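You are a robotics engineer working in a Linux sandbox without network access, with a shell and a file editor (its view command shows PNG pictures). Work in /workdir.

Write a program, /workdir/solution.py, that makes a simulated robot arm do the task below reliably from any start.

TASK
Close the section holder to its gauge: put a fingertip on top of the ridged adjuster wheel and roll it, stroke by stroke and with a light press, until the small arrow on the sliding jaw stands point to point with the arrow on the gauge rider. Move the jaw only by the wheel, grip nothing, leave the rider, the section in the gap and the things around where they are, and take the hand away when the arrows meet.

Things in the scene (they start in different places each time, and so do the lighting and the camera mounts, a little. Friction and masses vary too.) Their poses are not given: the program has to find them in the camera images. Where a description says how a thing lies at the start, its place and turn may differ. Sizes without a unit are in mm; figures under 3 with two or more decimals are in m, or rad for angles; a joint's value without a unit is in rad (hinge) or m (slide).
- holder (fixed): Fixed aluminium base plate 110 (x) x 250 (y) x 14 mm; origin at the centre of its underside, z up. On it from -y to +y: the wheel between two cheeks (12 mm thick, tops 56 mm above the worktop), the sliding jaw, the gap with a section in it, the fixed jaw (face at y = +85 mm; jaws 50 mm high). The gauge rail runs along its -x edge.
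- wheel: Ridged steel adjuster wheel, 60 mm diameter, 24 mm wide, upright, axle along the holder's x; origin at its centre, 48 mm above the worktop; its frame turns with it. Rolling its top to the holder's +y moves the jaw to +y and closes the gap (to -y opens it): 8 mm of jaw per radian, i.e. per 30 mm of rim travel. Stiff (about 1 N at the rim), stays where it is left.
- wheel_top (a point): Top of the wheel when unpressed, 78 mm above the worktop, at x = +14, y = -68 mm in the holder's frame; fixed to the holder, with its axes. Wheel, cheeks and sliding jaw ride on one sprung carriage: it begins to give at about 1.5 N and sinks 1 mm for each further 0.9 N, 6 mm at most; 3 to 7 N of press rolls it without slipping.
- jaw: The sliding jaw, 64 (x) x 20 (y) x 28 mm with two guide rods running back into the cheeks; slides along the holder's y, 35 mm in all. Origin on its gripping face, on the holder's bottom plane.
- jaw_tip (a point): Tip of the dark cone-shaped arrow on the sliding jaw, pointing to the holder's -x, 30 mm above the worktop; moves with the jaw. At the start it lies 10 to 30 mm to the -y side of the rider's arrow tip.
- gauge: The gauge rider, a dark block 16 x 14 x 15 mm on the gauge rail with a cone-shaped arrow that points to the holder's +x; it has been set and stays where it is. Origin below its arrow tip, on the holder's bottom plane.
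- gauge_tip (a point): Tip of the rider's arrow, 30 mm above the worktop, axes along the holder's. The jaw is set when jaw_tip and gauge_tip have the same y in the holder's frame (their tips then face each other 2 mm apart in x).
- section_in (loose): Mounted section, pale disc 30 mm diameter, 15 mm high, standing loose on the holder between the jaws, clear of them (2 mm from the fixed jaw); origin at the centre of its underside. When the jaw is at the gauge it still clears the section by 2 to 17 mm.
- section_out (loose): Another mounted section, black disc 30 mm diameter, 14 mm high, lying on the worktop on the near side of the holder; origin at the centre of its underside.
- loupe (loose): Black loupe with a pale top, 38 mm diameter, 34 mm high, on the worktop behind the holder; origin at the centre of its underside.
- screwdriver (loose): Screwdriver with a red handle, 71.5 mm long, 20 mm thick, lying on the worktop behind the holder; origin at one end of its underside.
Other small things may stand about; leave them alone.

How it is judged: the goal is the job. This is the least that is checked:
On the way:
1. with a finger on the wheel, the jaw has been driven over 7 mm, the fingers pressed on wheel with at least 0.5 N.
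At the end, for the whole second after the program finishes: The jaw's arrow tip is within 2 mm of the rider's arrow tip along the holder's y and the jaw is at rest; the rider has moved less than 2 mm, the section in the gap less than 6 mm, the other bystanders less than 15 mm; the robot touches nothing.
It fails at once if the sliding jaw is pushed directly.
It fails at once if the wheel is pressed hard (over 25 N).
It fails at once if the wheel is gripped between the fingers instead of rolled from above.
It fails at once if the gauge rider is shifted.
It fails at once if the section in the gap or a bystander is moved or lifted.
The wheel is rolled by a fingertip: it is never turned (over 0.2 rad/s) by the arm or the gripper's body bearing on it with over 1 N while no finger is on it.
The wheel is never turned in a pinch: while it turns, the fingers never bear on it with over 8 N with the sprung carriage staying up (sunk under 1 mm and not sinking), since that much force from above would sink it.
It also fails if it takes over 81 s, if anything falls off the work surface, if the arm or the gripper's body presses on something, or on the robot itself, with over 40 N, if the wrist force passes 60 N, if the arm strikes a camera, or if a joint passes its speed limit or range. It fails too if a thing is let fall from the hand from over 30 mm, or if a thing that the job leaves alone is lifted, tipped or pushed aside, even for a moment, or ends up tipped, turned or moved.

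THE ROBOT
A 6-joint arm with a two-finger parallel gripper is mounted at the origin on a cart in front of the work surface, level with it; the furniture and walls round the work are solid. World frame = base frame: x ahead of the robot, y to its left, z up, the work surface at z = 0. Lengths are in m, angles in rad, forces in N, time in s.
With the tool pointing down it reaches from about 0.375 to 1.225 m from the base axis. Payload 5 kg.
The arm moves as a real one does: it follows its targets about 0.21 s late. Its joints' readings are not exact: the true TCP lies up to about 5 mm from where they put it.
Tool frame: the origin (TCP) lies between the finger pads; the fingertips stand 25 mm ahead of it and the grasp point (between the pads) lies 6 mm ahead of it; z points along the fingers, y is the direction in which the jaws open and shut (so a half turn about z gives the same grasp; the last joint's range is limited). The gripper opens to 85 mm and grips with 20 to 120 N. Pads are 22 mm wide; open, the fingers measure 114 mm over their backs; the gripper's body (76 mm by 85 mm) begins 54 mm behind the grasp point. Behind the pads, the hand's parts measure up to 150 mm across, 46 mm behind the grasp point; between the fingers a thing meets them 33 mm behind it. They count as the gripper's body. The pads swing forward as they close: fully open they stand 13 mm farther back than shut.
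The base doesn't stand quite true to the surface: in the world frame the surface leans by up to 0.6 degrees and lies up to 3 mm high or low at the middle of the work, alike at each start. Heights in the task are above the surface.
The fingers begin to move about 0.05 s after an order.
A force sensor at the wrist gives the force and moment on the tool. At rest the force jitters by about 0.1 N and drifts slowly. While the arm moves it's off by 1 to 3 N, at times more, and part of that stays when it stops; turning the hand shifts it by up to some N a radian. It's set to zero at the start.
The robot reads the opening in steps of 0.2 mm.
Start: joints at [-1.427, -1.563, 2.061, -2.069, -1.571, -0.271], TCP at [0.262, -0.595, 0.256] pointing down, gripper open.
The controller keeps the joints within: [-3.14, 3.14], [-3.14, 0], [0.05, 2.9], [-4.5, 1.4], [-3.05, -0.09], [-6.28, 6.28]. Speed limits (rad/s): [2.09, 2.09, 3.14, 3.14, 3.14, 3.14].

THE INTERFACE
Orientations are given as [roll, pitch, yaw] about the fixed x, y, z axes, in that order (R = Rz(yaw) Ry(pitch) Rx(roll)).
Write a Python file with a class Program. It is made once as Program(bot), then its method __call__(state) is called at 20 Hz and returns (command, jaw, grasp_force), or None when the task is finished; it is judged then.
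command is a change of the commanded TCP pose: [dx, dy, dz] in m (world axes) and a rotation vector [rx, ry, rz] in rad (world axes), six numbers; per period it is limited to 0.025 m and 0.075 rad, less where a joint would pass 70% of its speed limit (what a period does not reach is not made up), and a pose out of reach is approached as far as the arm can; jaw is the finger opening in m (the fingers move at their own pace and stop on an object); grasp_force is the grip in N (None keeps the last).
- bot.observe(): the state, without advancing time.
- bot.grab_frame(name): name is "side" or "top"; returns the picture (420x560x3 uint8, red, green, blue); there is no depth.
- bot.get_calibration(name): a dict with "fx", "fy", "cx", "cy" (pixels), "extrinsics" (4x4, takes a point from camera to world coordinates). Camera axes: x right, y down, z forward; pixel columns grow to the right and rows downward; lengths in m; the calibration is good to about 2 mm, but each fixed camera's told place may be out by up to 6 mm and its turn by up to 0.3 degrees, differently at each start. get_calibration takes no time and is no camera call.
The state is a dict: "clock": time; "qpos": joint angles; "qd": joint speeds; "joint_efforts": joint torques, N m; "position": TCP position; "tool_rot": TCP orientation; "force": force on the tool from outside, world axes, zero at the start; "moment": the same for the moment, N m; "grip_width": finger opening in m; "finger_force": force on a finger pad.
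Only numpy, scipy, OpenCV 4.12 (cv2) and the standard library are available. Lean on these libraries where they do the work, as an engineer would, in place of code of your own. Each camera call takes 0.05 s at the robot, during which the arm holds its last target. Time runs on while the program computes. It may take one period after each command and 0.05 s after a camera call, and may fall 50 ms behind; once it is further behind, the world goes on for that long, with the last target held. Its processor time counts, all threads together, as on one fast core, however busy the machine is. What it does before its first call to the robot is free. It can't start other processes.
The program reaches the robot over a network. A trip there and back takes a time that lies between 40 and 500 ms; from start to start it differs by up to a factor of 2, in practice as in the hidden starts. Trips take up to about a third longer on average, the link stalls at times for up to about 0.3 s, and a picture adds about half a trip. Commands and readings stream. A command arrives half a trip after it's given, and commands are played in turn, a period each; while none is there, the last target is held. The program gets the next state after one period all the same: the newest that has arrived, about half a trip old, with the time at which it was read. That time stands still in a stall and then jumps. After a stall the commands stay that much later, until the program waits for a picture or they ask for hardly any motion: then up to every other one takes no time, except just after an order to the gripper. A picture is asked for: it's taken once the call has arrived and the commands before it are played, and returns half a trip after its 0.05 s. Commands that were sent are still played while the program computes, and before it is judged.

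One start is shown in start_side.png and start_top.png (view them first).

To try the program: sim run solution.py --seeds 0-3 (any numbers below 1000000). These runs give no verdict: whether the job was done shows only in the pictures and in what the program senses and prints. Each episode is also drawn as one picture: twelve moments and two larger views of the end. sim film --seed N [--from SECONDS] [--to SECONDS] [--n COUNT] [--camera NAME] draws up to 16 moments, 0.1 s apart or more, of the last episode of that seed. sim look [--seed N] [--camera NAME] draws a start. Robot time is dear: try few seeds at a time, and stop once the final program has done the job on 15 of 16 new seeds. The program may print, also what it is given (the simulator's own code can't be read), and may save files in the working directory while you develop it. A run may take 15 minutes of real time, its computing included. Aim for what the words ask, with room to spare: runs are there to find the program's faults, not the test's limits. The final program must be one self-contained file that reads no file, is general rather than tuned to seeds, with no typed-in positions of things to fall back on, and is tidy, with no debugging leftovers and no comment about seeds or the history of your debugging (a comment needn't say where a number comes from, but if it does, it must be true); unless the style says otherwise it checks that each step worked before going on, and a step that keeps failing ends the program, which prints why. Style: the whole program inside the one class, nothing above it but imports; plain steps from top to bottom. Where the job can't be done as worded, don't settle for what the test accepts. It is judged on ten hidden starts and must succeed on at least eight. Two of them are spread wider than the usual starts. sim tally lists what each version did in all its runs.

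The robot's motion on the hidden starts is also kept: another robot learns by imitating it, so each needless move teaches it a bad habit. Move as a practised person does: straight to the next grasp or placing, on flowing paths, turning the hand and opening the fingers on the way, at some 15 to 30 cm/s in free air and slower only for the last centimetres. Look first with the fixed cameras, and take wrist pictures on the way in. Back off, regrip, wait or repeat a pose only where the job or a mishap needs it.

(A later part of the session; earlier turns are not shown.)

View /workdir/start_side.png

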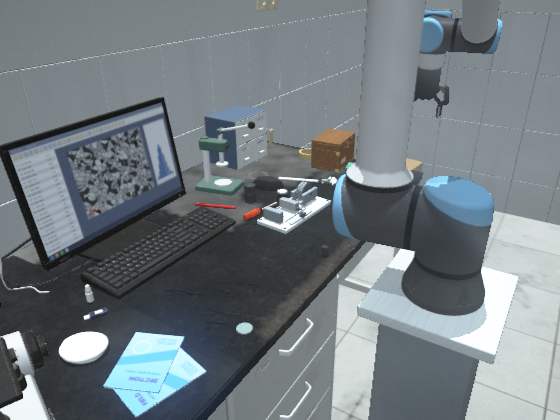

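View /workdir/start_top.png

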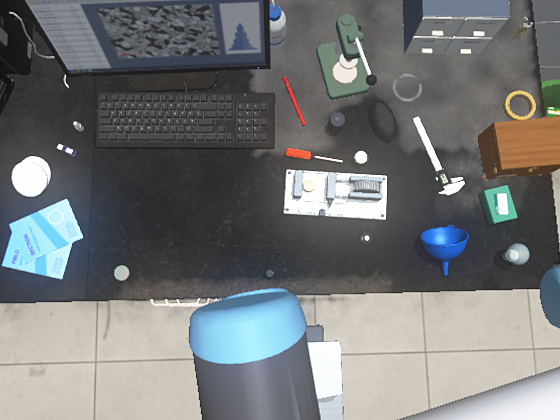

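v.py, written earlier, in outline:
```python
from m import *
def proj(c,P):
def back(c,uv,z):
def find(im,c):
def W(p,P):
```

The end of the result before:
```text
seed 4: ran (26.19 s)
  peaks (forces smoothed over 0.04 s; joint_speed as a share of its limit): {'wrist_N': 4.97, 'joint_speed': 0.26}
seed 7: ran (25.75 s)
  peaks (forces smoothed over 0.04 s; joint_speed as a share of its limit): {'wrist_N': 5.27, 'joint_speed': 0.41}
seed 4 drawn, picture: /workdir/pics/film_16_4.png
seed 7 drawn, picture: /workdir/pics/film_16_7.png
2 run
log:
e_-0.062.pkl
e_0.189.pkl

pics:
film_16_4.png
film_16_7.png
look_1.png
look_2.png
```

```bash
cd /workdir; cat > a.py <<'E'
from v import *
import sys
o=[];o2=[]
for f in sorted(glob.glob('log/e_*')):
    d=pickle.load(open(f,'rb'));b=d['b'];print(f,b)
    c,s=np.cos(b[3]),np.sin(b[3]);R=np.array([[c,s,0],[-s,c,0],[0,0,1]])
    for i,(t,st,p) in enumerate(d['L']):
        if i%(4 if t in('go','hover','hold','air') else 2)==0 and (f.endswith('062.pkl') or t in('down','hold','str0')):print(t,'%.2f'%st['clock'],np.round(R@(p-[b[1],b[2],0])*1000,1)[1:],np.round(R@(st['position']-[b[1],b[2],0])*1000,1)[1:],np.round(R@st['force'],2),st['grip_width'].__round__(4))
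    r=[];r2=[]
    for t,a,sd,st in d['I'][:5]:
        r.append(rect(a,d['c'],b[1:4],np.arange(110,-75,-.5),np.arange(70,-135,-.5),30)[...,::-1])
        u,v=proj(d['cs'],W(b[1:4],np.array([0,-.04,.07]))).astype(int)
        r2.append(cv2.resize(sd[v-41:v+41,u-41:u+41,::-1],None,fx=5,fy=5,interpolation=cv2.INTER_CUBIC))
    o+=[np.hstack(r),np.hstack(r2)]
cv2.imwrite('z.png',np.vstack(o))
E
python3 a.py
```

View /workdir/z.png

View /workdir/pics/film_16_7.png

```text
log/e_-0.062.pkl (0.977630615234375, 0.48155902099609377, -0.061719497680664065, np.float64(-0.0050693271349658295), 110.70068359375, 249.72305297851562)
go 0.00 [-533.7  256.3] [-534.3  256.3] [0. 0. 0.] 0.0855
go 0.76 [-520.8  256.3] [-534.3  256.3] [ 0.04 -0.01 -0.06] 0.0855
go 1.00 [-493.   256.1] [-531.9  256.3] [-0.08 -0.37 -0.45] 0.059
go 1.19 [-453.6  255.2] [-520.1  256.3] [-0.65 -0.04 -0.26] 0.0296
go 1.35 [-406.2  253.3] [-504.5  256.2] [ 0.29 -0.6  -0.4 ] 0.0046
go 1.58 [-354.6  249.9] [-467.1  255.6] [ 0.01 -1.21 -0.37] 0.0
go 1.77 [-302.   244.6] [-427.2  254.3] [ 0.89 -1.42 -0.34] 0.0
go 1.99 [-251.5  237.2] [-371.4  251. ] [-0.   -0.17  1.2 ] 0.0
go 2.20 [-205.4  227.5] [-317.3  246. ] [ 0.17 -0.03  0.75] 0.0
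go 2.39 [-165.5  215.7] [-268.5  239.5] [ 0.43 -0.25 -0.74] 0.0
go 2.58 [-132.8  202.1] [-224.9  231.3] [ 0.27 -0.16 -0.16] 0.0
go 2.77 [-107.6  187.2] [-182.6  220.4] [-0.76 -0.05  0.96] 0.0
go 2.99 [-89.8 171.6] [-144.3  206.5] [ 0.56  1.49 -0.09] 0.0
go 3.17 [-78.3 156.3] [-118.7  193.3] [0.63 0.26 1.25] 0.0
go 3.40 [-71.8 142.4] [-95.6 176.1] [1.14 0.68 0.52] 0.0
go 3.60 [-69.  130.7] [-82.2 160.8] [0.91 1.4  0.38] 0.0
go 3.80 [-68.1 122.5] [-74.1 146.5] [0.28 0.07 0.18] 0.0
go 3.97 [-68.  118.7] [-70.5 136.1] [ 0.03 -0.38 -0.46] 0.0
hover 4.20 [-68.  118.5] [-68.5 125.2] [ 0.28 -0.15 -0.28] 0.0
hover 4.39 [-68.  118.5] [-68.1 121.6] [ 0.06  0.1  -0.04] 0.0
hover 4.60 [-68.  118.5] [-68.  119.2] [ 0.07  0.28 -0.09] 0.0
hover 4.80 [-68.  118.5] [-68.  118.6] [0.14 0.05 0.23] 0.0
hover 4.98 [-68.  118.5] [-68.  118.5] [0.09 0.19 0.26] 0.0
hover 5.18 [-68.  118.5] [-68.  118.5] [0.17 0.18 0.15] 0.0
hover 5.40 [-68.  118.5] [-68.  118.5] [0.17 0.27 0.17] 0.0
air 5.58 [-67.8 118.5] [-68.  118.5] [0.28 0.34 0.4 ] 0.0
air 6.41 [-63.5 118.5] [-68.  118.5] [0.24 0.22 0.15] 0.0
air 6.58 [-57.9 118.5] [-67.5 118.5] [0.   0.14 0.14] 0.0
air 6.80 [-56.3 118.5] [-63.9 118.5] [-0.07  0.47 -0.16] 0.0
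air 7.01 [-61.6 118.5] [-59.1 118.5] [0.57 0.17 0.21] 0.0
air 7.19 [-70.2 118.5] [-57.1 118.5] [0.17 0.23 0.16] 0.0
air 7.41 [-77.8 118.5] [-60.7 118.5] [ 0.27  0.4  -0.22] 0.0
air 7.58 [-79.8 118.5] [-67.3 118.5] [-0.17  0.15  0.05] 0.0
air 7.76 [-75.5 118.5] [-74.1 118.5] [ 0.55 -0.14  0.14] 0.0
air 8.01 [-69.9 118.5] [-78.8 118.5] [0.11 0.22 0.12] 0.0
air 8.20 [-68.  118.5] [-76.3 118.5] [ 0.31 -0.26 -0.13] 0.0
air 8.41 [-68.  118.5] [-71.3 118.5] [-0.53  0.15  0.04] 0.0
air 8.60 [-68.  118.5] [-68.7 118.5] [ 0.04 -0.11 -0.23] 0.0
air 8.77 [-68.  118.5] [-68.2 118.5] [ 0.13  0.04 -0.01] 0.0
air 9.01 [-68.  118.5] [-68.  118.5] [ 0.1  -0.24 -0.02] 0.0
down 9.20 [-68.  118.2] [-68.  118.5] [ 0.16 -0.08  0.19] 0.0
down 9.28 [-68.  117.6] [-68.  118.5] [ 0.08 -0.14  0.15] 0.0
down 9.36 [-68. 117.] [-68.  118.5] [ 0.27 -0.14  0.16] 0.0
down 9.49 [-68.  116.5] [-68.  118.5] [ 0.2  -0.06  0.18] 0.0
down 9.60 [-68.  116.3] [-68.  118.3] [ 0.14 -0.12  0.11] 0.0
down 9.71 [-68.  115.8] [-68.  117.8] [ 0.25 -0.15  0.4 ] 0.0
down 9.81 [-68.  115.3] [-68.  117.3] [ 0.46 -0.25  0.13] 0.0
down 9.90 [-68.  114.9] [-68.  116.9] [-0.19 -0.15  0.18] 0.0
down 9.99 [-68.  114.5] [-68.  116.5] [0.12 0.02 0.38] 0.0
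down 10.11 [-68. 114.] [-68. 116.] [ 0.12  0.11 -0.05] 0.0
down 10.20 [-68.  113.6] [-68.  115.6] [0.13 0.42 0.32] 0.0
down 10.31 [-68.  113.1] [-68.  115.1] [0.14 0.05 0.15] 0.0
down 10.39 [-68.  112.8] [-68.  114.8] [0.09 0.16 0.06] 0.0
down 10.51 [-68.  112.3] [-68.  114.3] [-0.18  0.06  0.08] 0.0
down 10.59 [-68.  111.9] [-68.  113.9] [-0.11  0.06  0.07] 0.0
down 10.66 [-68.  111.6] [-68.  113.6] [0.04 0.1  0.23] 0.0
down 10.81 [-68. 111.] [-68. 113.] [ 0.06 -0.07 -0.01] 0.0
down 10.90 [-68.  110.6] [-68.  112.6] [-0.18  0.26  0.23] 0.0
down 11.01 [-68.  110.1] [-68.  112.1] [-0.03  0.39  0.31] 0.0
down 11.10 [-68.  109.7] [-68.  111.7] [0.03 0.35 0.15] 0.0
down 11.20 [-68.  109.2] [-68.  111.2] [0.1  0.17 0.09] 0.0
down 11.31 [-68.  108.7] [-68.  110.7] [0.06 0.17 0.12] 0.0
down 11.40 [-68.  108.3] [-68.  110.3] [0.   0.42 0.16] 0.0
down 11.48 [-68.  107.9] [-68.  109.9] [0.33 0.43 0.02] 0.0
down 11.59 [-68.  107.3] [-68.  109.3] [-0.01  0.26  0.18] 0.0
down 11.71 [-68.  106.8] [-68.  108.8] [0.34 0.32 0.14] 0.0
down 11.80 [-68.  106.4] [-68.  108.4] [0.3  0.21 0.22] 0.0
down 11.91 [-68.  105.9] [-68.  107.9] [-0.01  0.08  0.33] 0.0
down 12.01 [-68.  105.5] [-68.  107.5] [ 0.24 -0.01  0.31] 0.0
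down 12.10 [-68. 105.] [-68. 107.] [0.18 0.05 0.21] 0.0
down 12.21 [-68.  104.5] [-68.  106.5] [-0.1   0.4   1.63] -0.0
down 12.30 [-68.  104.2] [-68.  106.2] [-0.28  0.42  1.91] -0.0
down 12.39 [-68.  103.9] [-68.  105.8] [-0.26  0.52  2.53] -0.0
down 12.48 [-68.  103.4] [-68.  105.4] [-0.38  0.74  2.55] -0.0
down 12.58 [-68. 103.] [-68. 105.] [-0.24  0.74  2.9 ] -0.0
down 12.68 [-68.  102.6] [-68.  104.6] [-0.18  0.87  3.29] -0.0
down 12.80 [-68.  102.1] [-68.  104.1] [-0.52  0.74  3.76] -0.0
hold 13.01 [-68.  103.4] [-68.  103.2] [-0.68  1.01  4.77] -0.0
hold 13.20 [-68.  103.7] [-68.  102.5] [-0.72  1.2   5.14] -0.0
hold 13.41 [-68.  103.7] [-68.  103.2] [-0.93  1.3   4.66] -0.0
hold 13.60 [-68.  103.7] [-68.  103.7] [-0.81  0.99  4.15] -0.0
hold 13.80 [-68.  103.7] [-68.  103.8] [-0.66  1.    4.09] -0.0
hold 14.00 [-68.  103.7] [-68.  103.8] [-0.65  1.    4.06] -0.0
hold 14.21 [-68.  103.7] [-68.  103.8] [-0.7   0.96  4.14] -0.0
str0 14.31 [-67.8 103.7] [-68.  103.8] [-0.67  1.06  4.03] -0.0
str0 14.98 [-66.1 103.7] [-68.  103.8] [-0.53  0.92  3.97] -0.0
str0 15.08 [-63.5 103.7] [-68.  103.8] [-0.62  0.84  4.06] -0.0
str0 15.18 [-60.5 103.7] [-68.  103.8] [-0.64  0.59  3.89] -0.0
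str0 15.29 [-57.9 103.7] [-67.5 103.8] [-0.97 -1.07  4.02] -0.0
str0 15.40 [-56.2 103.7] [-65.9 103.8] [-0.89 -1.61  3.96] -0.0
up 15.50 [-56. 104.] [-63.6 103.8] [-1.28 -1.05  3.88] -0.0
up 15.60 [-56.  106.5] [-61.2 103.8] [-1.06 -0.74  4.09] -0.0
up 15.70 [-56.  109.8] [-59.  103.8] [-1.27 -0.97  3.93] -0.0
up 15.80 [-56.  112.3] [-57.4 103.9] [-1.06 -0.43  3.39] -0.0
back 15.89 [-56.5 112.7] [-56.7 104.5] [-0.77 -0.96  2.82] -0.0
back 15.97 [-59.8 112.7] [-56.3 105.7] [-0.74 -0.7   1.46] -0.0
back 16.10 [-65.  112.7] [-56.1 108.4] [-0.06 -0.06 -0.17] -0.0
back 16.20 [-71.  112.7] [-56.1 110.6] [-0.43  0.28 -0.01] -0.0
back 16.30 [-76.3 112.7] [-56.8 111.8] [-0.1   0.07 -0.14] -0.0
back 16.40 [-79.5 112.7] [-59.  112.3] [0.08 0.43 0.13] -0.0
back 16.47 [-80.  112.7] [-61.6 112.5] [-0.49  0.32  0.3 ] -0.0
back 16.59 [-80.  112.7] [-67.6 112.6] [ 0.51 -1.2  -0.36] -0.0
back 16.65 [-80.  112.7] [-70.6 112.6] [ 0.78 -0.06 -0.18] -0.0
back 16.79 [-80.  112.7] [-76.4 112.7] [-0.13 -0.07  0.39] -0.0
back 16.85 [-80.  112.7] [-77.8 112.7] [-0.08  0.21  0.27] -0.0
dn 17.00 [-80.  112.4] [-79.4 112.7] [-0.06  0.21  0.17] -0.0
dn 17.68 [-80.  110.7] [-80.  112.7] [0.08 0.32 0.19] -0.0
dn 17.82 [-80.  108.2] [-80.  112.7] [0.08 0.28 0.12] -0.0
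dn 17.90 [-80.  105.6] [-80.  112.6] [-0.04  0.46  0.02] -0.0
dn 18.02 [-80.  103.9] [-80.  111.8] [0.07 0.14 0.59] -0.0
str 18.12 [-79.8 103.7] [-80.  110.4] [0.89 0.24 0.32] 0.0
str 18.21 [-78.5 103.7] [-80.  108.6] [-0.   -0.25  0.03] -0.0
str 18.28 [-76.3 103.7] [-80. 107.] [ 0.04  0.15 -0.54] 0.0
str 18.43 [-73.2 103.7] [-79.9 104.8] [-0.13  0.21  2.59] -0.0
str 18.52 [-69.8 103.7] [-79.5 104.2] [-0.46 -1.82  3.12] -0.0
str 18.61 [-66.2 103.7] [-78.6 104. ] [-0.7  -1.61  3.44] -0.0
str 18.72 [-62.8 103.7] [-76.8 103.9] [-0.91 -1.45  3.6 ] -0.0
str 18.79 [-59.8 103.7] [-75.2 103.9] [-1.3  -1.53  3.68] -0.0
str 18.93 [-57.5 103.7] [-71.5 103.8] [-1.29 -1.    4.13] -0.0
str 19.02 [-56.2 103.7] [-68.5 103.8] [-1.31 -1.12  4.02] -0.0
up 19.12 [-56. 104.] [-64.9 103.8] [-1.77 -1.19  3.52] -0.0
up 19.19 [-56.  106.5] [-62.8 103.8] [-1.8  -1.02  3.94] -0.0
up 19.32 [-56.  109.8] [-59.3 103.8] [-1.24 -1.29  4.26] -0.0
up 19.42 [-56.  112.3] [-57.7 103.9] [-1.67 -0.69  3.15] -0.0
back 19.48 [-56.5 112.7] [-57.  104.3] [-1.21 -0.63  2.69] -0.0
back 19.62 [-59.8 112.7] [-56.3 107. ] [0.46 0.23 0.43] -0.0
back 19.72 [-65.  112.7] [-56.1 109. ] [-0.4  -0.09 -0.1 ] -0.0
back 19.80 [-71.  112.7] [-56.1 110.6] [-0.29  0.41  0.15] -0.0
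back 19.93 [-76.3 112.7] [-57. 112.] [0.26 0.6  0.15] -0.0
back 20.02 [-79.5 112.7] [-59.4 112.4] [ 0.64  0.38 -0.09] -0.0
back 20.12 [-80.  112.7] [-62.9 112.5] [0.05 0.6  0.18] -0.0
back 20.19 [-80.  112.7] [-66.5 112.6] [0.25 0.28 0.51] -0.0
back 20.32 [-80.  112.7] [-73.  112.6] [ 0.36 -0.29  0.03] -0.0
back 20.43 [-80.  112.7] [-76.7 112.7] [ 0.59 -0.39 -0.01] -0.0
back 20.52 [-80.  112.7] [-78.5 112.7] [0.14 0.15 0.25] 0.0
dn 20.59 [-80.  112.4] [-79.2 112.7] [ 0.17 -0.09  0.2 ] -0.0
dn 21.35 [-80.  110.7] [-80.  112.7] [-0.    0.19  0.15] -0.0
dn 21.42 [-80.  108.2] [-80.  112.7] [-0.06  0.28  0.14] 0.0
dn 21.55 [-80.  105.6] [-80.  112.6] [-0.14  0.33  0.31] -0.0
dn 21.62 [-80.  103.9] [-80.  112.1] [0.1  0.17 0.47] 0.0
str 21.72 [-79.8 103.7] [-80.  110.9] [-0.22  0.27  0.18] -0.0
str 21.85 [-78.5 103.7] [-80.  108.5] [-0.39  0.36  0.21] -0.0
str 21.94 [-76.3 103.7] [-80.  106.7] [-0.17  0.15  0.62] 0.0
str 22.04 [-73.2 103.7] [-80.  105.1] [0.18 0.89 2.67] -0.0
str 22.12 [-69.8 103.7] [-79.8 104.4] [-0.22 -0.43  2.87] -0.0
str 22.23 [-66.2 103.7] [-79.  104.1] [-0.33 -1.36  3.03] -0.0
str 22.31 [-62.8 103.7] [-77.7 104. ] [-0.3  -1.44  3.07] -0.0
str 22.43 [-59.8 103.7] [-74.9 103.9] [-0.72 -0.7   3.45] -0.0
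str 22.54 [-57.5 103.7] [-71.8 103.8] [-1.04 -0.89  3.65] -0.0
str 22.65 [-56.2 103.7] [-68.2 103.8] [-1.49 -0.98  3.9 ] -0.0
up 22.73 [-56. 104.] [-65.4 103.8] [-1.82 -1.27  4.41] -0.0
up 22.84 [-56.  106.5] [-62.1 103.8] [-1.74 -0.94  3.9 ] -0.0
up 22.95 [-56.  109.8] [-59.3 103.8] [-1.19 -0.79  3.44] -0.0
up 23.04 [-56.  112.3] [-57.7 103.9] [-1.23 -0.37  3.61] -0.0
up 23.15 [-56.  112.7] [-56.7 104.6] [-1.12 -0.67  2.6 ] -0.0
up 23.23 [-56.  112.7] [-56.4 106. ] [-0.74 -0.45  1.7 ] -0.0
up 23.33 [-56.  112.7] [-56.1 108.6] [ 0.18  0.23 -0.27] -0.0
up 23.44 [-56.  112.7] [-56.1 110.8] [0.21 0.13 0.09] -0.0
up 23.54 [-56.  112.7] [-56.  111.9] [ 0.05  0.21 -0.1 ] -0.0
up 23.65 [-56.  112.7] [-56.  112.4] [ 0.04  0.09 -0.1 ] -0.0
up 23.74 [-56.  112.7] [-56.  112.5] [-0.07  0.07 -0.06] -0.0
up 23.85 [-56.  112.7] [-56.  112.6] [0.15 0.   0.04] -0.0
up 23.94 [-56.  112.7] [-56.  112.6] [-0.02  0.13  0.06] -0.0
up 24.04 [-56.  112.7] [-56.  112.6] [0.12 0.19 0.07] -0.0
up 24.15 [-56.  112.7] [-56.  112.7] [-0.1   0.11 -0.07] -0.0
log/e_0.189.pkl (2.724151611328125, 0.48742233276367186, 0.18854586791992187, np.float64(-0.21724124065270667), 111.43174743652344, 251.2924041748047)
down 9.02 [-68.  118.2] [-68.  118.5] [ 0.04 -0.24  0.01] 0.0
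down 9.12 [-68.  117.6] [-68.  118.5] [ 0.14 -0.4  -0.03] 0.0
down 9.20 [-68. 117.] [-68.  118.5] [ 0.13 -0.28 -0.02] 0.0
down 9.32 [-68.  116.5] [-68.  118.5] [ 0.08 -0.39 -0.1 ] 0.0
down 9.42 [-68.  116.2] [-68.  118.2] [-0.06 -0.33 -0.19] 0.0
down 9.53 [-68.  115.7] [-68.  117.7] [-0.1  -0.31  0.05] 0.0
down 9.62 [-68.  115.2] [-68.  117.2] [-0.19 -0.01  0.15] 0.0
down 9.72 [-68.  114.6] [-68.  116.6] [-0.02 -0.24  0.01] 0.0
down 9.82 [-68.  114.1] [-68.  116.1] [ 0.02 -0.31  0.09] 0.0
down 9.93 [-68.  113.6] [-68.  115.6] [ 0.17 -0.45  0.05] 0.0
down 10.03 [-68.  113.1] [-68.  115.1] [0.03 0.08 0.07] 0.0
down 10.12 [-68.  112.7] [-68.  114.7] [ 0.13 -0.11 -0.1 ] 0.0
down 10.22 [-68.  112.2] [-68.  114.2] [-0.09  0.09 -0.25] 0.0
down 10.32 [-68.  111.7] [-68.  113.7] [-0.09 -0.07 -0.14] 0.0
down 10.42 [-68.  111.3] [-68.  113.3] [-0.12 -0.14  0.16] 0.0
down 10.53 [-68.  110.8] [-68.  112.8] [ 0.06 -0.28  0.06] 0.0
down 10.62 [-68.  110.3] [-68.  112.3] [-0.05 -0.13  0.21] 0.0
down 10.72 [-68.  109.9] [-68.  111.9] [-0.16 -0.04  0.12] 0.0
down 10.78 [-68.  109.6] [-68.  111.6] [-0.06 -0.26  0.07] 0.0
down 10.93 [-68. 109.] [-68.  110.9] [ 0.18  0.07 -0.07] 0.0
down 11.02 [-68.  108.5] [-68.  110.5] [ 0.27  0.26 -0.08] 0.0
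down 11.12 [-68. 108.] [-68. 110.] [ 0.05  0.07 -0.18] 0.0
down 11.21 [-68.  107.7] [-68.  109.7] [-0.02 -0.    0.05] 0.0
down 11.28 [-68.  107.4] [-68.  109.4] [ 0.1  -0.13  0.22] 0.0
down 11.37 [-68.  106.9] [-68.  108.9] [ 0.1  -0.11 -0.21] 0.0
down 11.37 [-68.  106.9] [-68.  108.9] [ 0.1  -0.11 -0.21] 0.0
down 11.62 [-68.  106.6] [-68.  107.9] [ 0.32 -0.41 -0.05] 0.0
down 11.72 [-68. 106.] [-68.  107.7] [ 0.19 -0.46  0.5 ] -0.0
down 11.82 [-68.  105.6] [-68.  107.6] [ 0.07 -0.37  1.27] -0.0
down 11.93 [-68.  105.4] [-68.  107.4] [ 0.07 -0.27  1.72] -0.0
down 12.03 [-68.  105.1] [-68.  107.1] [-0.13 -0.2   1.94] -0.0
down 12.10 [-68.  104.8] [-68.  106.8] [-0.28 -0.33  2.11] -0.0
down 12.22 [-68.  104.2] [-68.  106.2] [-0.26 -0.25  2.63] -0.0
down 12.32 [-68.  103.8] [-68.  105.8] [-0.46 -0.24  2.98] -0.0
down 12.43 [-68.  103.4] [-68.  105.4] [-0.6  -0.41  3.28] -0.0
down 12.53 [-68. 103.] [-68. 105.] [-0.8  -0.43  3.71] -0.0
down 12.62 [-68.  102.5] [-68.  104.5] [-0.78 -0.25  3.93] -0.0
hold 12.82 [-68.  104.3] [-68.  103.7] [-0.85 -0.12  4.92] -0.0
hold 13.02 [-68.  104.3] [-68.  103.1] [-0.83 -0.12  5.15] -0.0
hold 13.22 [-68.  104.3] [-68. 104.] [-1.32 -0.36  4.45] -0.0
hold 13.43 [-68.  104.3] [-68.  104.4] [-0.92 -0.24  4.21] -0.0
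hold 13.62 [-68.  104.3] [-68.  104.4] [-0.76 -0.26  4.25] -0.0
hold 13.82 [-68.  104.3] [-68.  104.4] [-0.81 -0.29  4.04] -0.0
hold 14.03 [-68.  104.3] [-68.  104.4] [-0.87 -0.05  4.24] -0.0
str0 14.65 [-67.1 104.3] [-68.  104.4] [-0.84 -0.34  4.31] -0.0
str0 14.74 [-64.9 104.3] [-68.  104.4] [-0.92 -0.31  4.2 ] -0.0
str0 14.86 [-62.  104.3] [-68.  104.4] [-0.7  -0.51  4.27] -0.0
str0 14.96 [-59.1 104.3] [-67.7 104.4] [-0.62 -1.56  4.22] -0.0
str0 15.06 [-56.9 104.3] [-66.6 104.4] [-0.69 -1.49  4.28] -0.0
str0 15.12 [-56.  104.3] [-65.6 104.4] [-0.64 -1.52  4.36] -0.0
```

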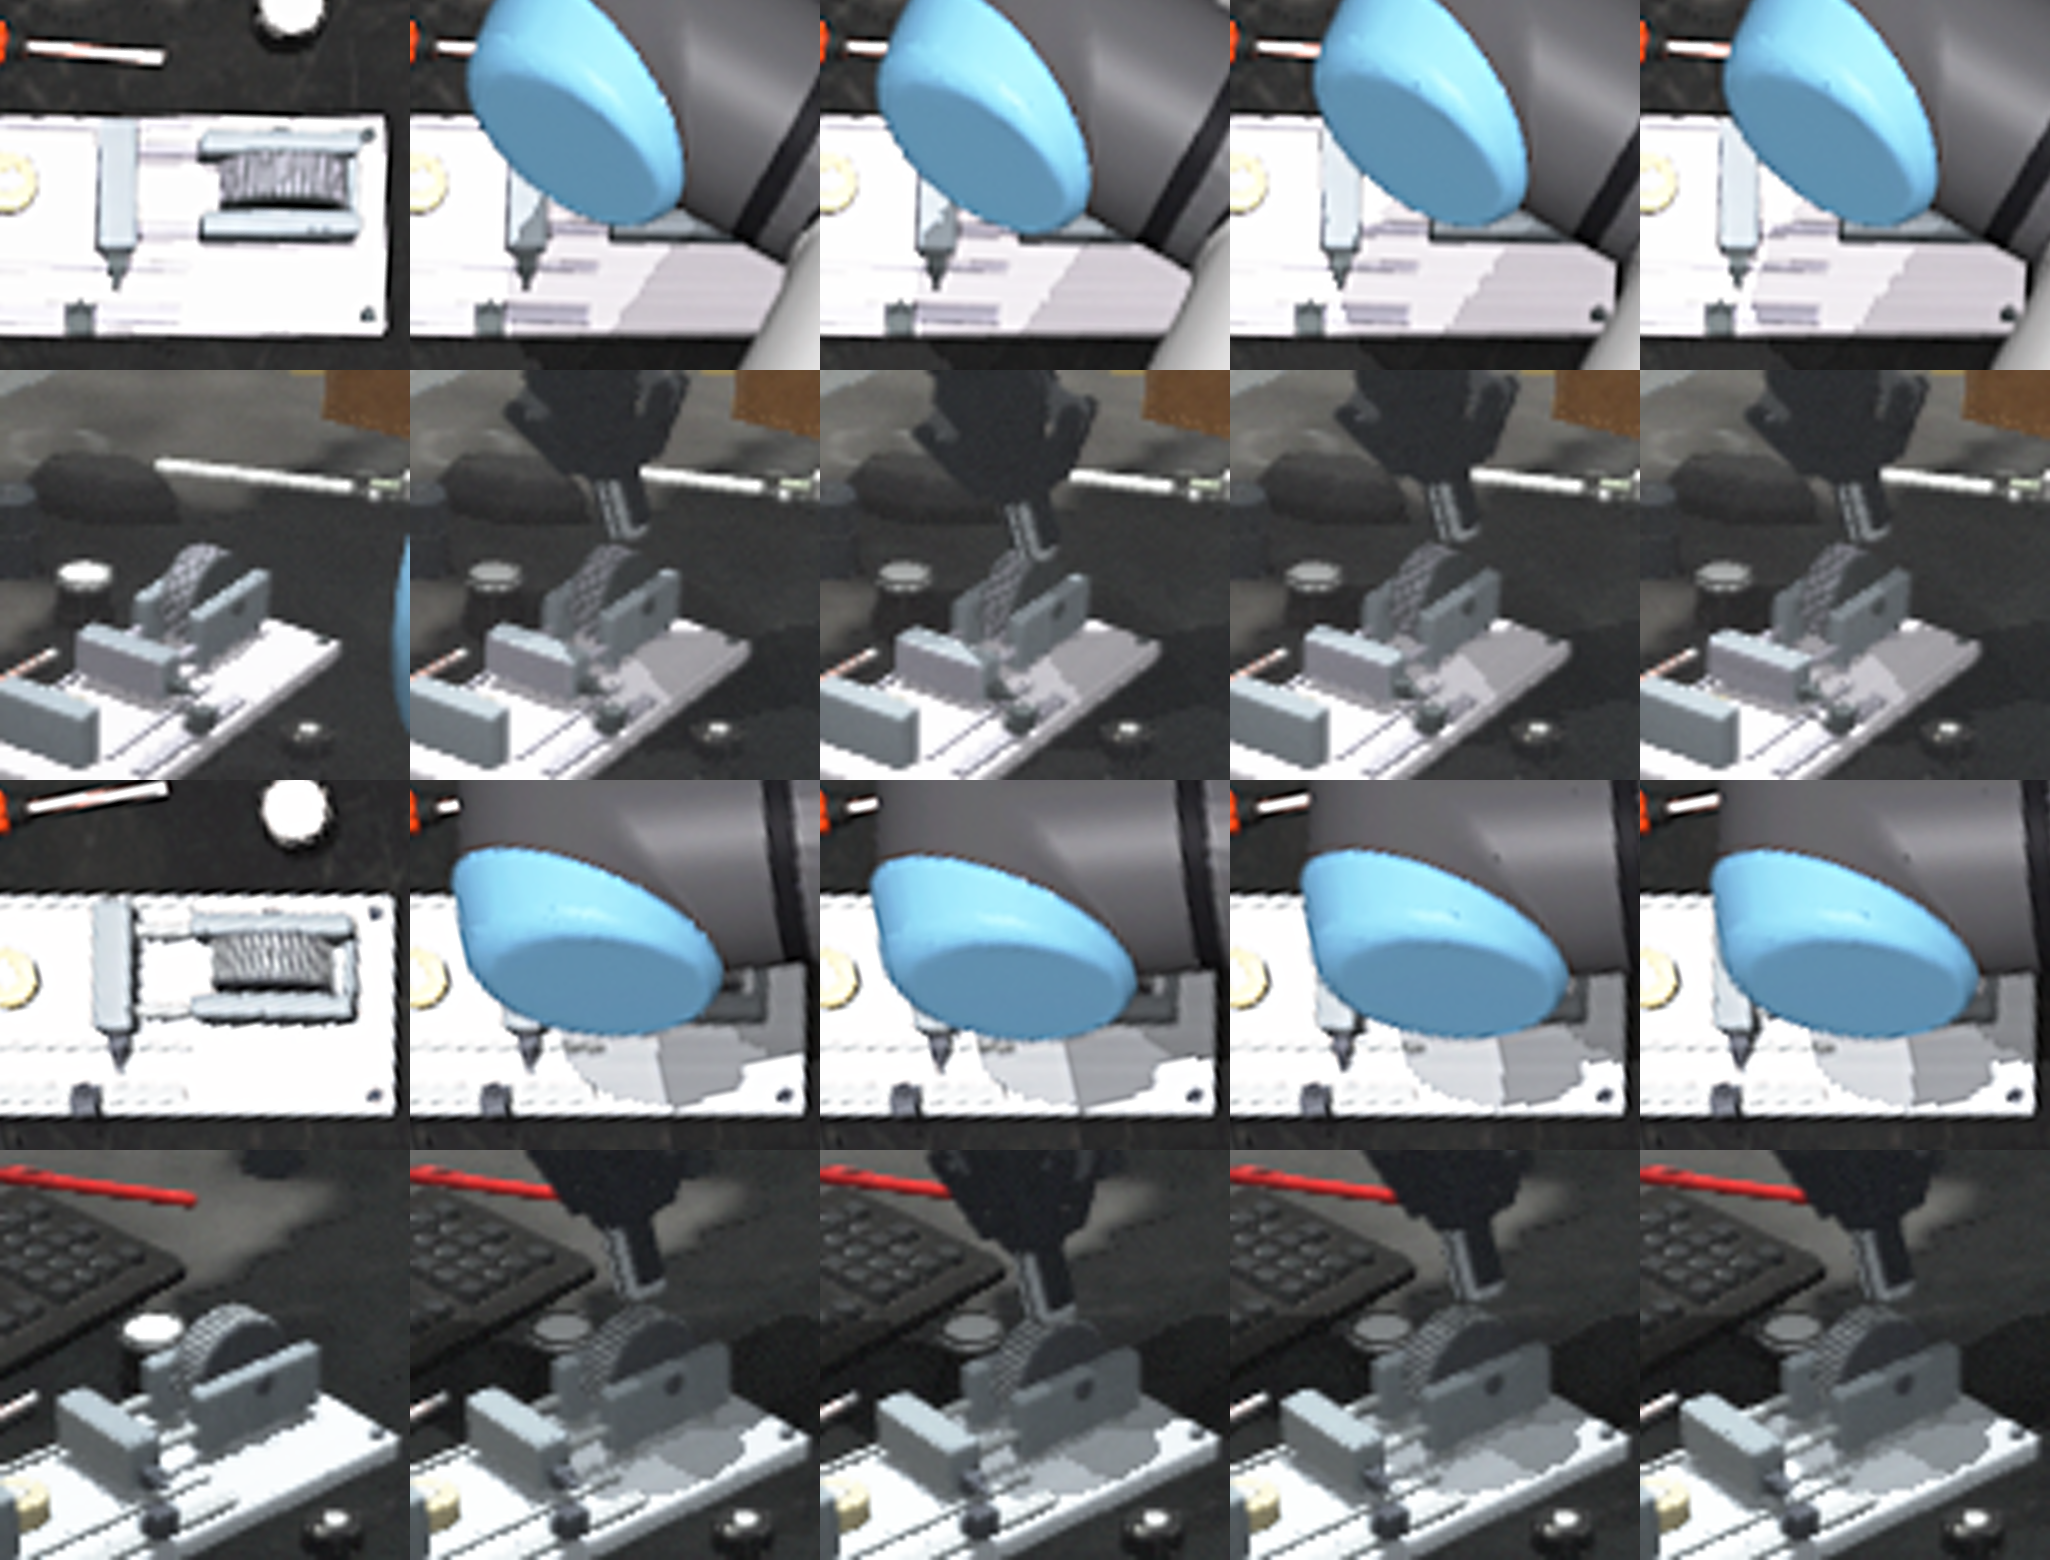

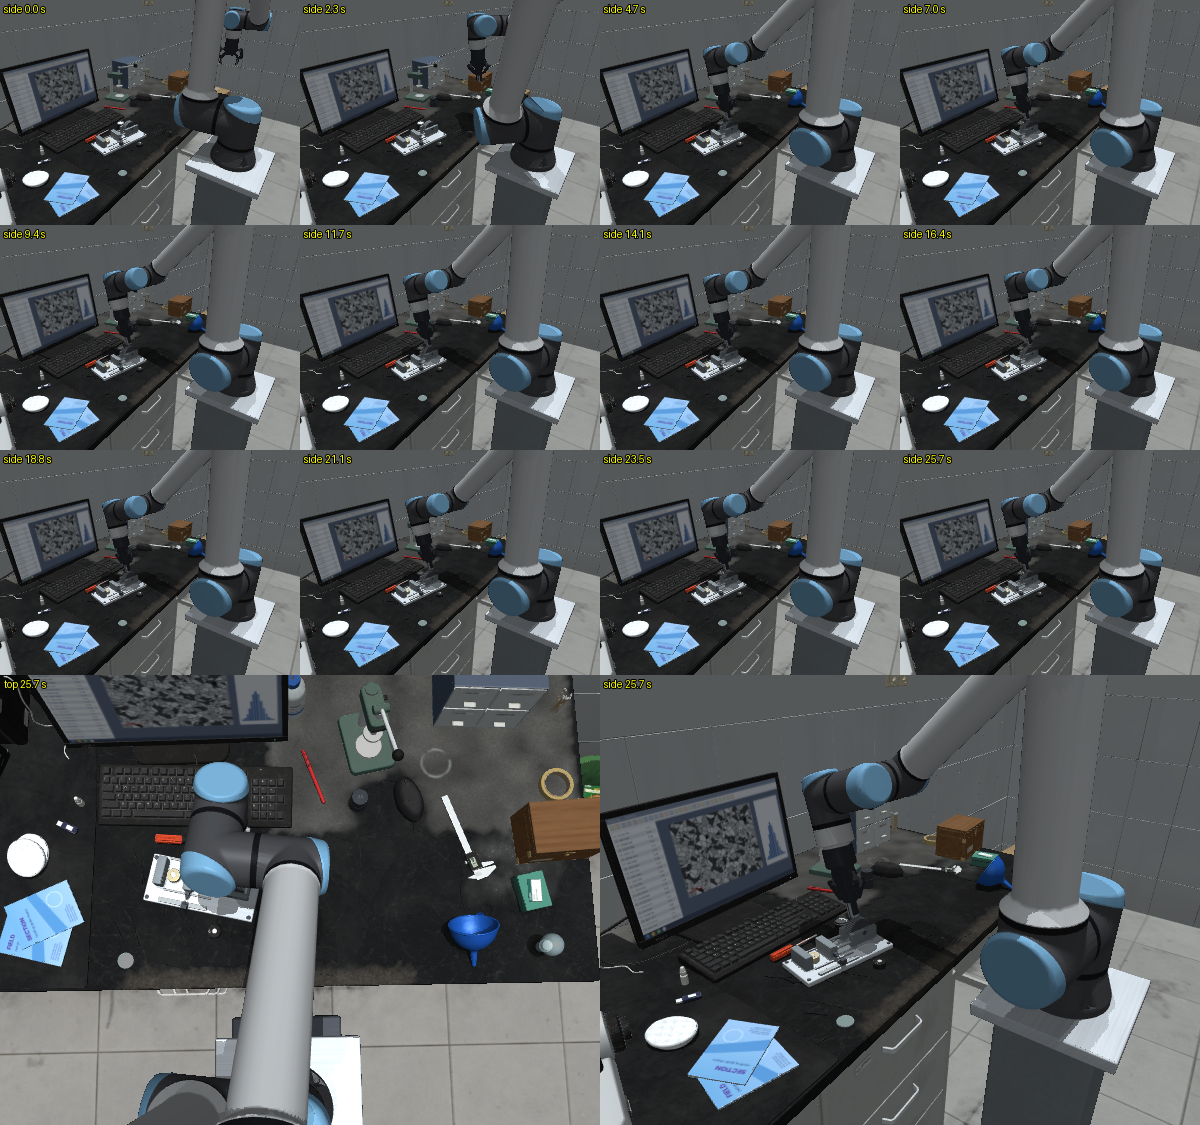

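```bash
cd /workdir; cat > b.py <<'E'
from v import *
from scipy.optimize import minimize
from scipy.ndimage import map_coordinates
from scipy.spatial.transform import Rotation as Rot
def seg(a,b,n=30): return np.linspace(a,b,n)/1000
def sidefit(im,c,p):
    g=cv2.GaussianBlur(im.min(2).astype(np.float32),(0,0),.7)
    S=[seg([-55,-120,0],[-55,120,0]),seg([-50,125,0],[50,125,0]),seg([-52,-125,14],[-25,-125,14],10),seg([55,110,14],[55,123,14],6)]
    def cost(d):
        q=np.array(p)+[d[0]/1000,d[1]/1000,0];t=0;m=proj(c,W(q,np.array([0,0,.007])))
        for s in S:
            uv=proj(c,W(q,s));n=uv[-1]-uv[0];n=np.array([-n[1],n[0]])/np.hypot(*n);n*=np.sign(n@(uv[0]-m))
            t+=(map_coordinates(g,(uv+n).T[::-1],order=1)-map_coordinates(g,(uv-n).T[::-1],order=1)).sum()
        return t
    d=min(((a,b) for a in range(-24,25,2) for b in range(-30,31,2)),key=cost)
    return minimize(cost,d,method='Nelder-Mead').x
for d in D:
    b=find(d['top'][0],d['top_c']);e=sidefit(d['side'][0],d['side_c'],b[1:4]);print(np.round(e,1),'lat %.1f depth %.1f'%(e@[.84,.54],e@[.54,-.84]))
o=[]
for f in sorted(glob.glob('log/e_*')):
    d=pickle.load(open(f,'rb'));b=d['b'];c=d['cs'];e=sidefit(d['I'][0][2],c,b[1:4]);q=np.array(b[1:4])+[*(e/1000),0]
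    r=[]
    for t,a,sd,st in d['I'][1:3]:
        u,v=proj(c,W(q,np.array([.014,-.068,.085]))).astype(int)
        z=cv2.resize(cv2.convertScaleAbs(sd[v-25:v+25,u-25:u+25,::-1],alpha=1.8),None,fx=16,fy=16,interpolation=cv2.INTER_CUBIC)
        def dr(P,col):
            for x in proj(c,P): cv2.circle(z,tuple(((x-[u-25,v-25]+.5)*16).astype(int).tolist()),2,col,-1)
        th=np.linspace(-1.2,1.2,25)
        for x in(.002,.026): dr(W(q,np.c_[th*0+x,-.068+.03*np.sin(th),.048+.03*np.cos(th)]),(0,255,0))
        R=Rot.from_euler('xyz',st['tool_rot'])
        for y in(-8,0,8):
            for s in(seg([-11,y,25],[11,y,25],8),seg([-11,y,25],[-11,y,-12],8)): dr(st['position']+R.apply(s)+[*(e/1000),0],(0,0,255))
        r.append(z)
    o.append(np.hstack(r))
cv2.imwrite('z.png',np.vstack(o))
E
python3 b.py
```

View /workdir/z.png

```text
[  6.5 -13. ] lat -1.6 depth 14.4
[-8.4  8. ] lat -2.8 depth -11.3
[10.4 -8.4] lat 4.2 depth 12.7
[1.3 4.7] lat 3.7 depth -3.3
[8.8 1.8] lat 8.4 depth 3.2
[ 12.6 -16.4] lat 1.7 depth 20.6
[ 6.1 -4. ] lat 2.9 depth 6.7
[ 13.2 -10. ] lat 5.7 depth 15.5
[  7.8 -13.6] lat -0.8 depth 15.6
[-3.4  1.9] lat -1.9 depth -3.5
[0.6 5.1] lat 3.3 depth -4.0
[24.  -6.1] lat 16.8 depth 18.1
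[ 4.8 -4.5] lat 1.6 depth 6.3
[-4.  -6.1] lat -6.6 depth 3.0
```

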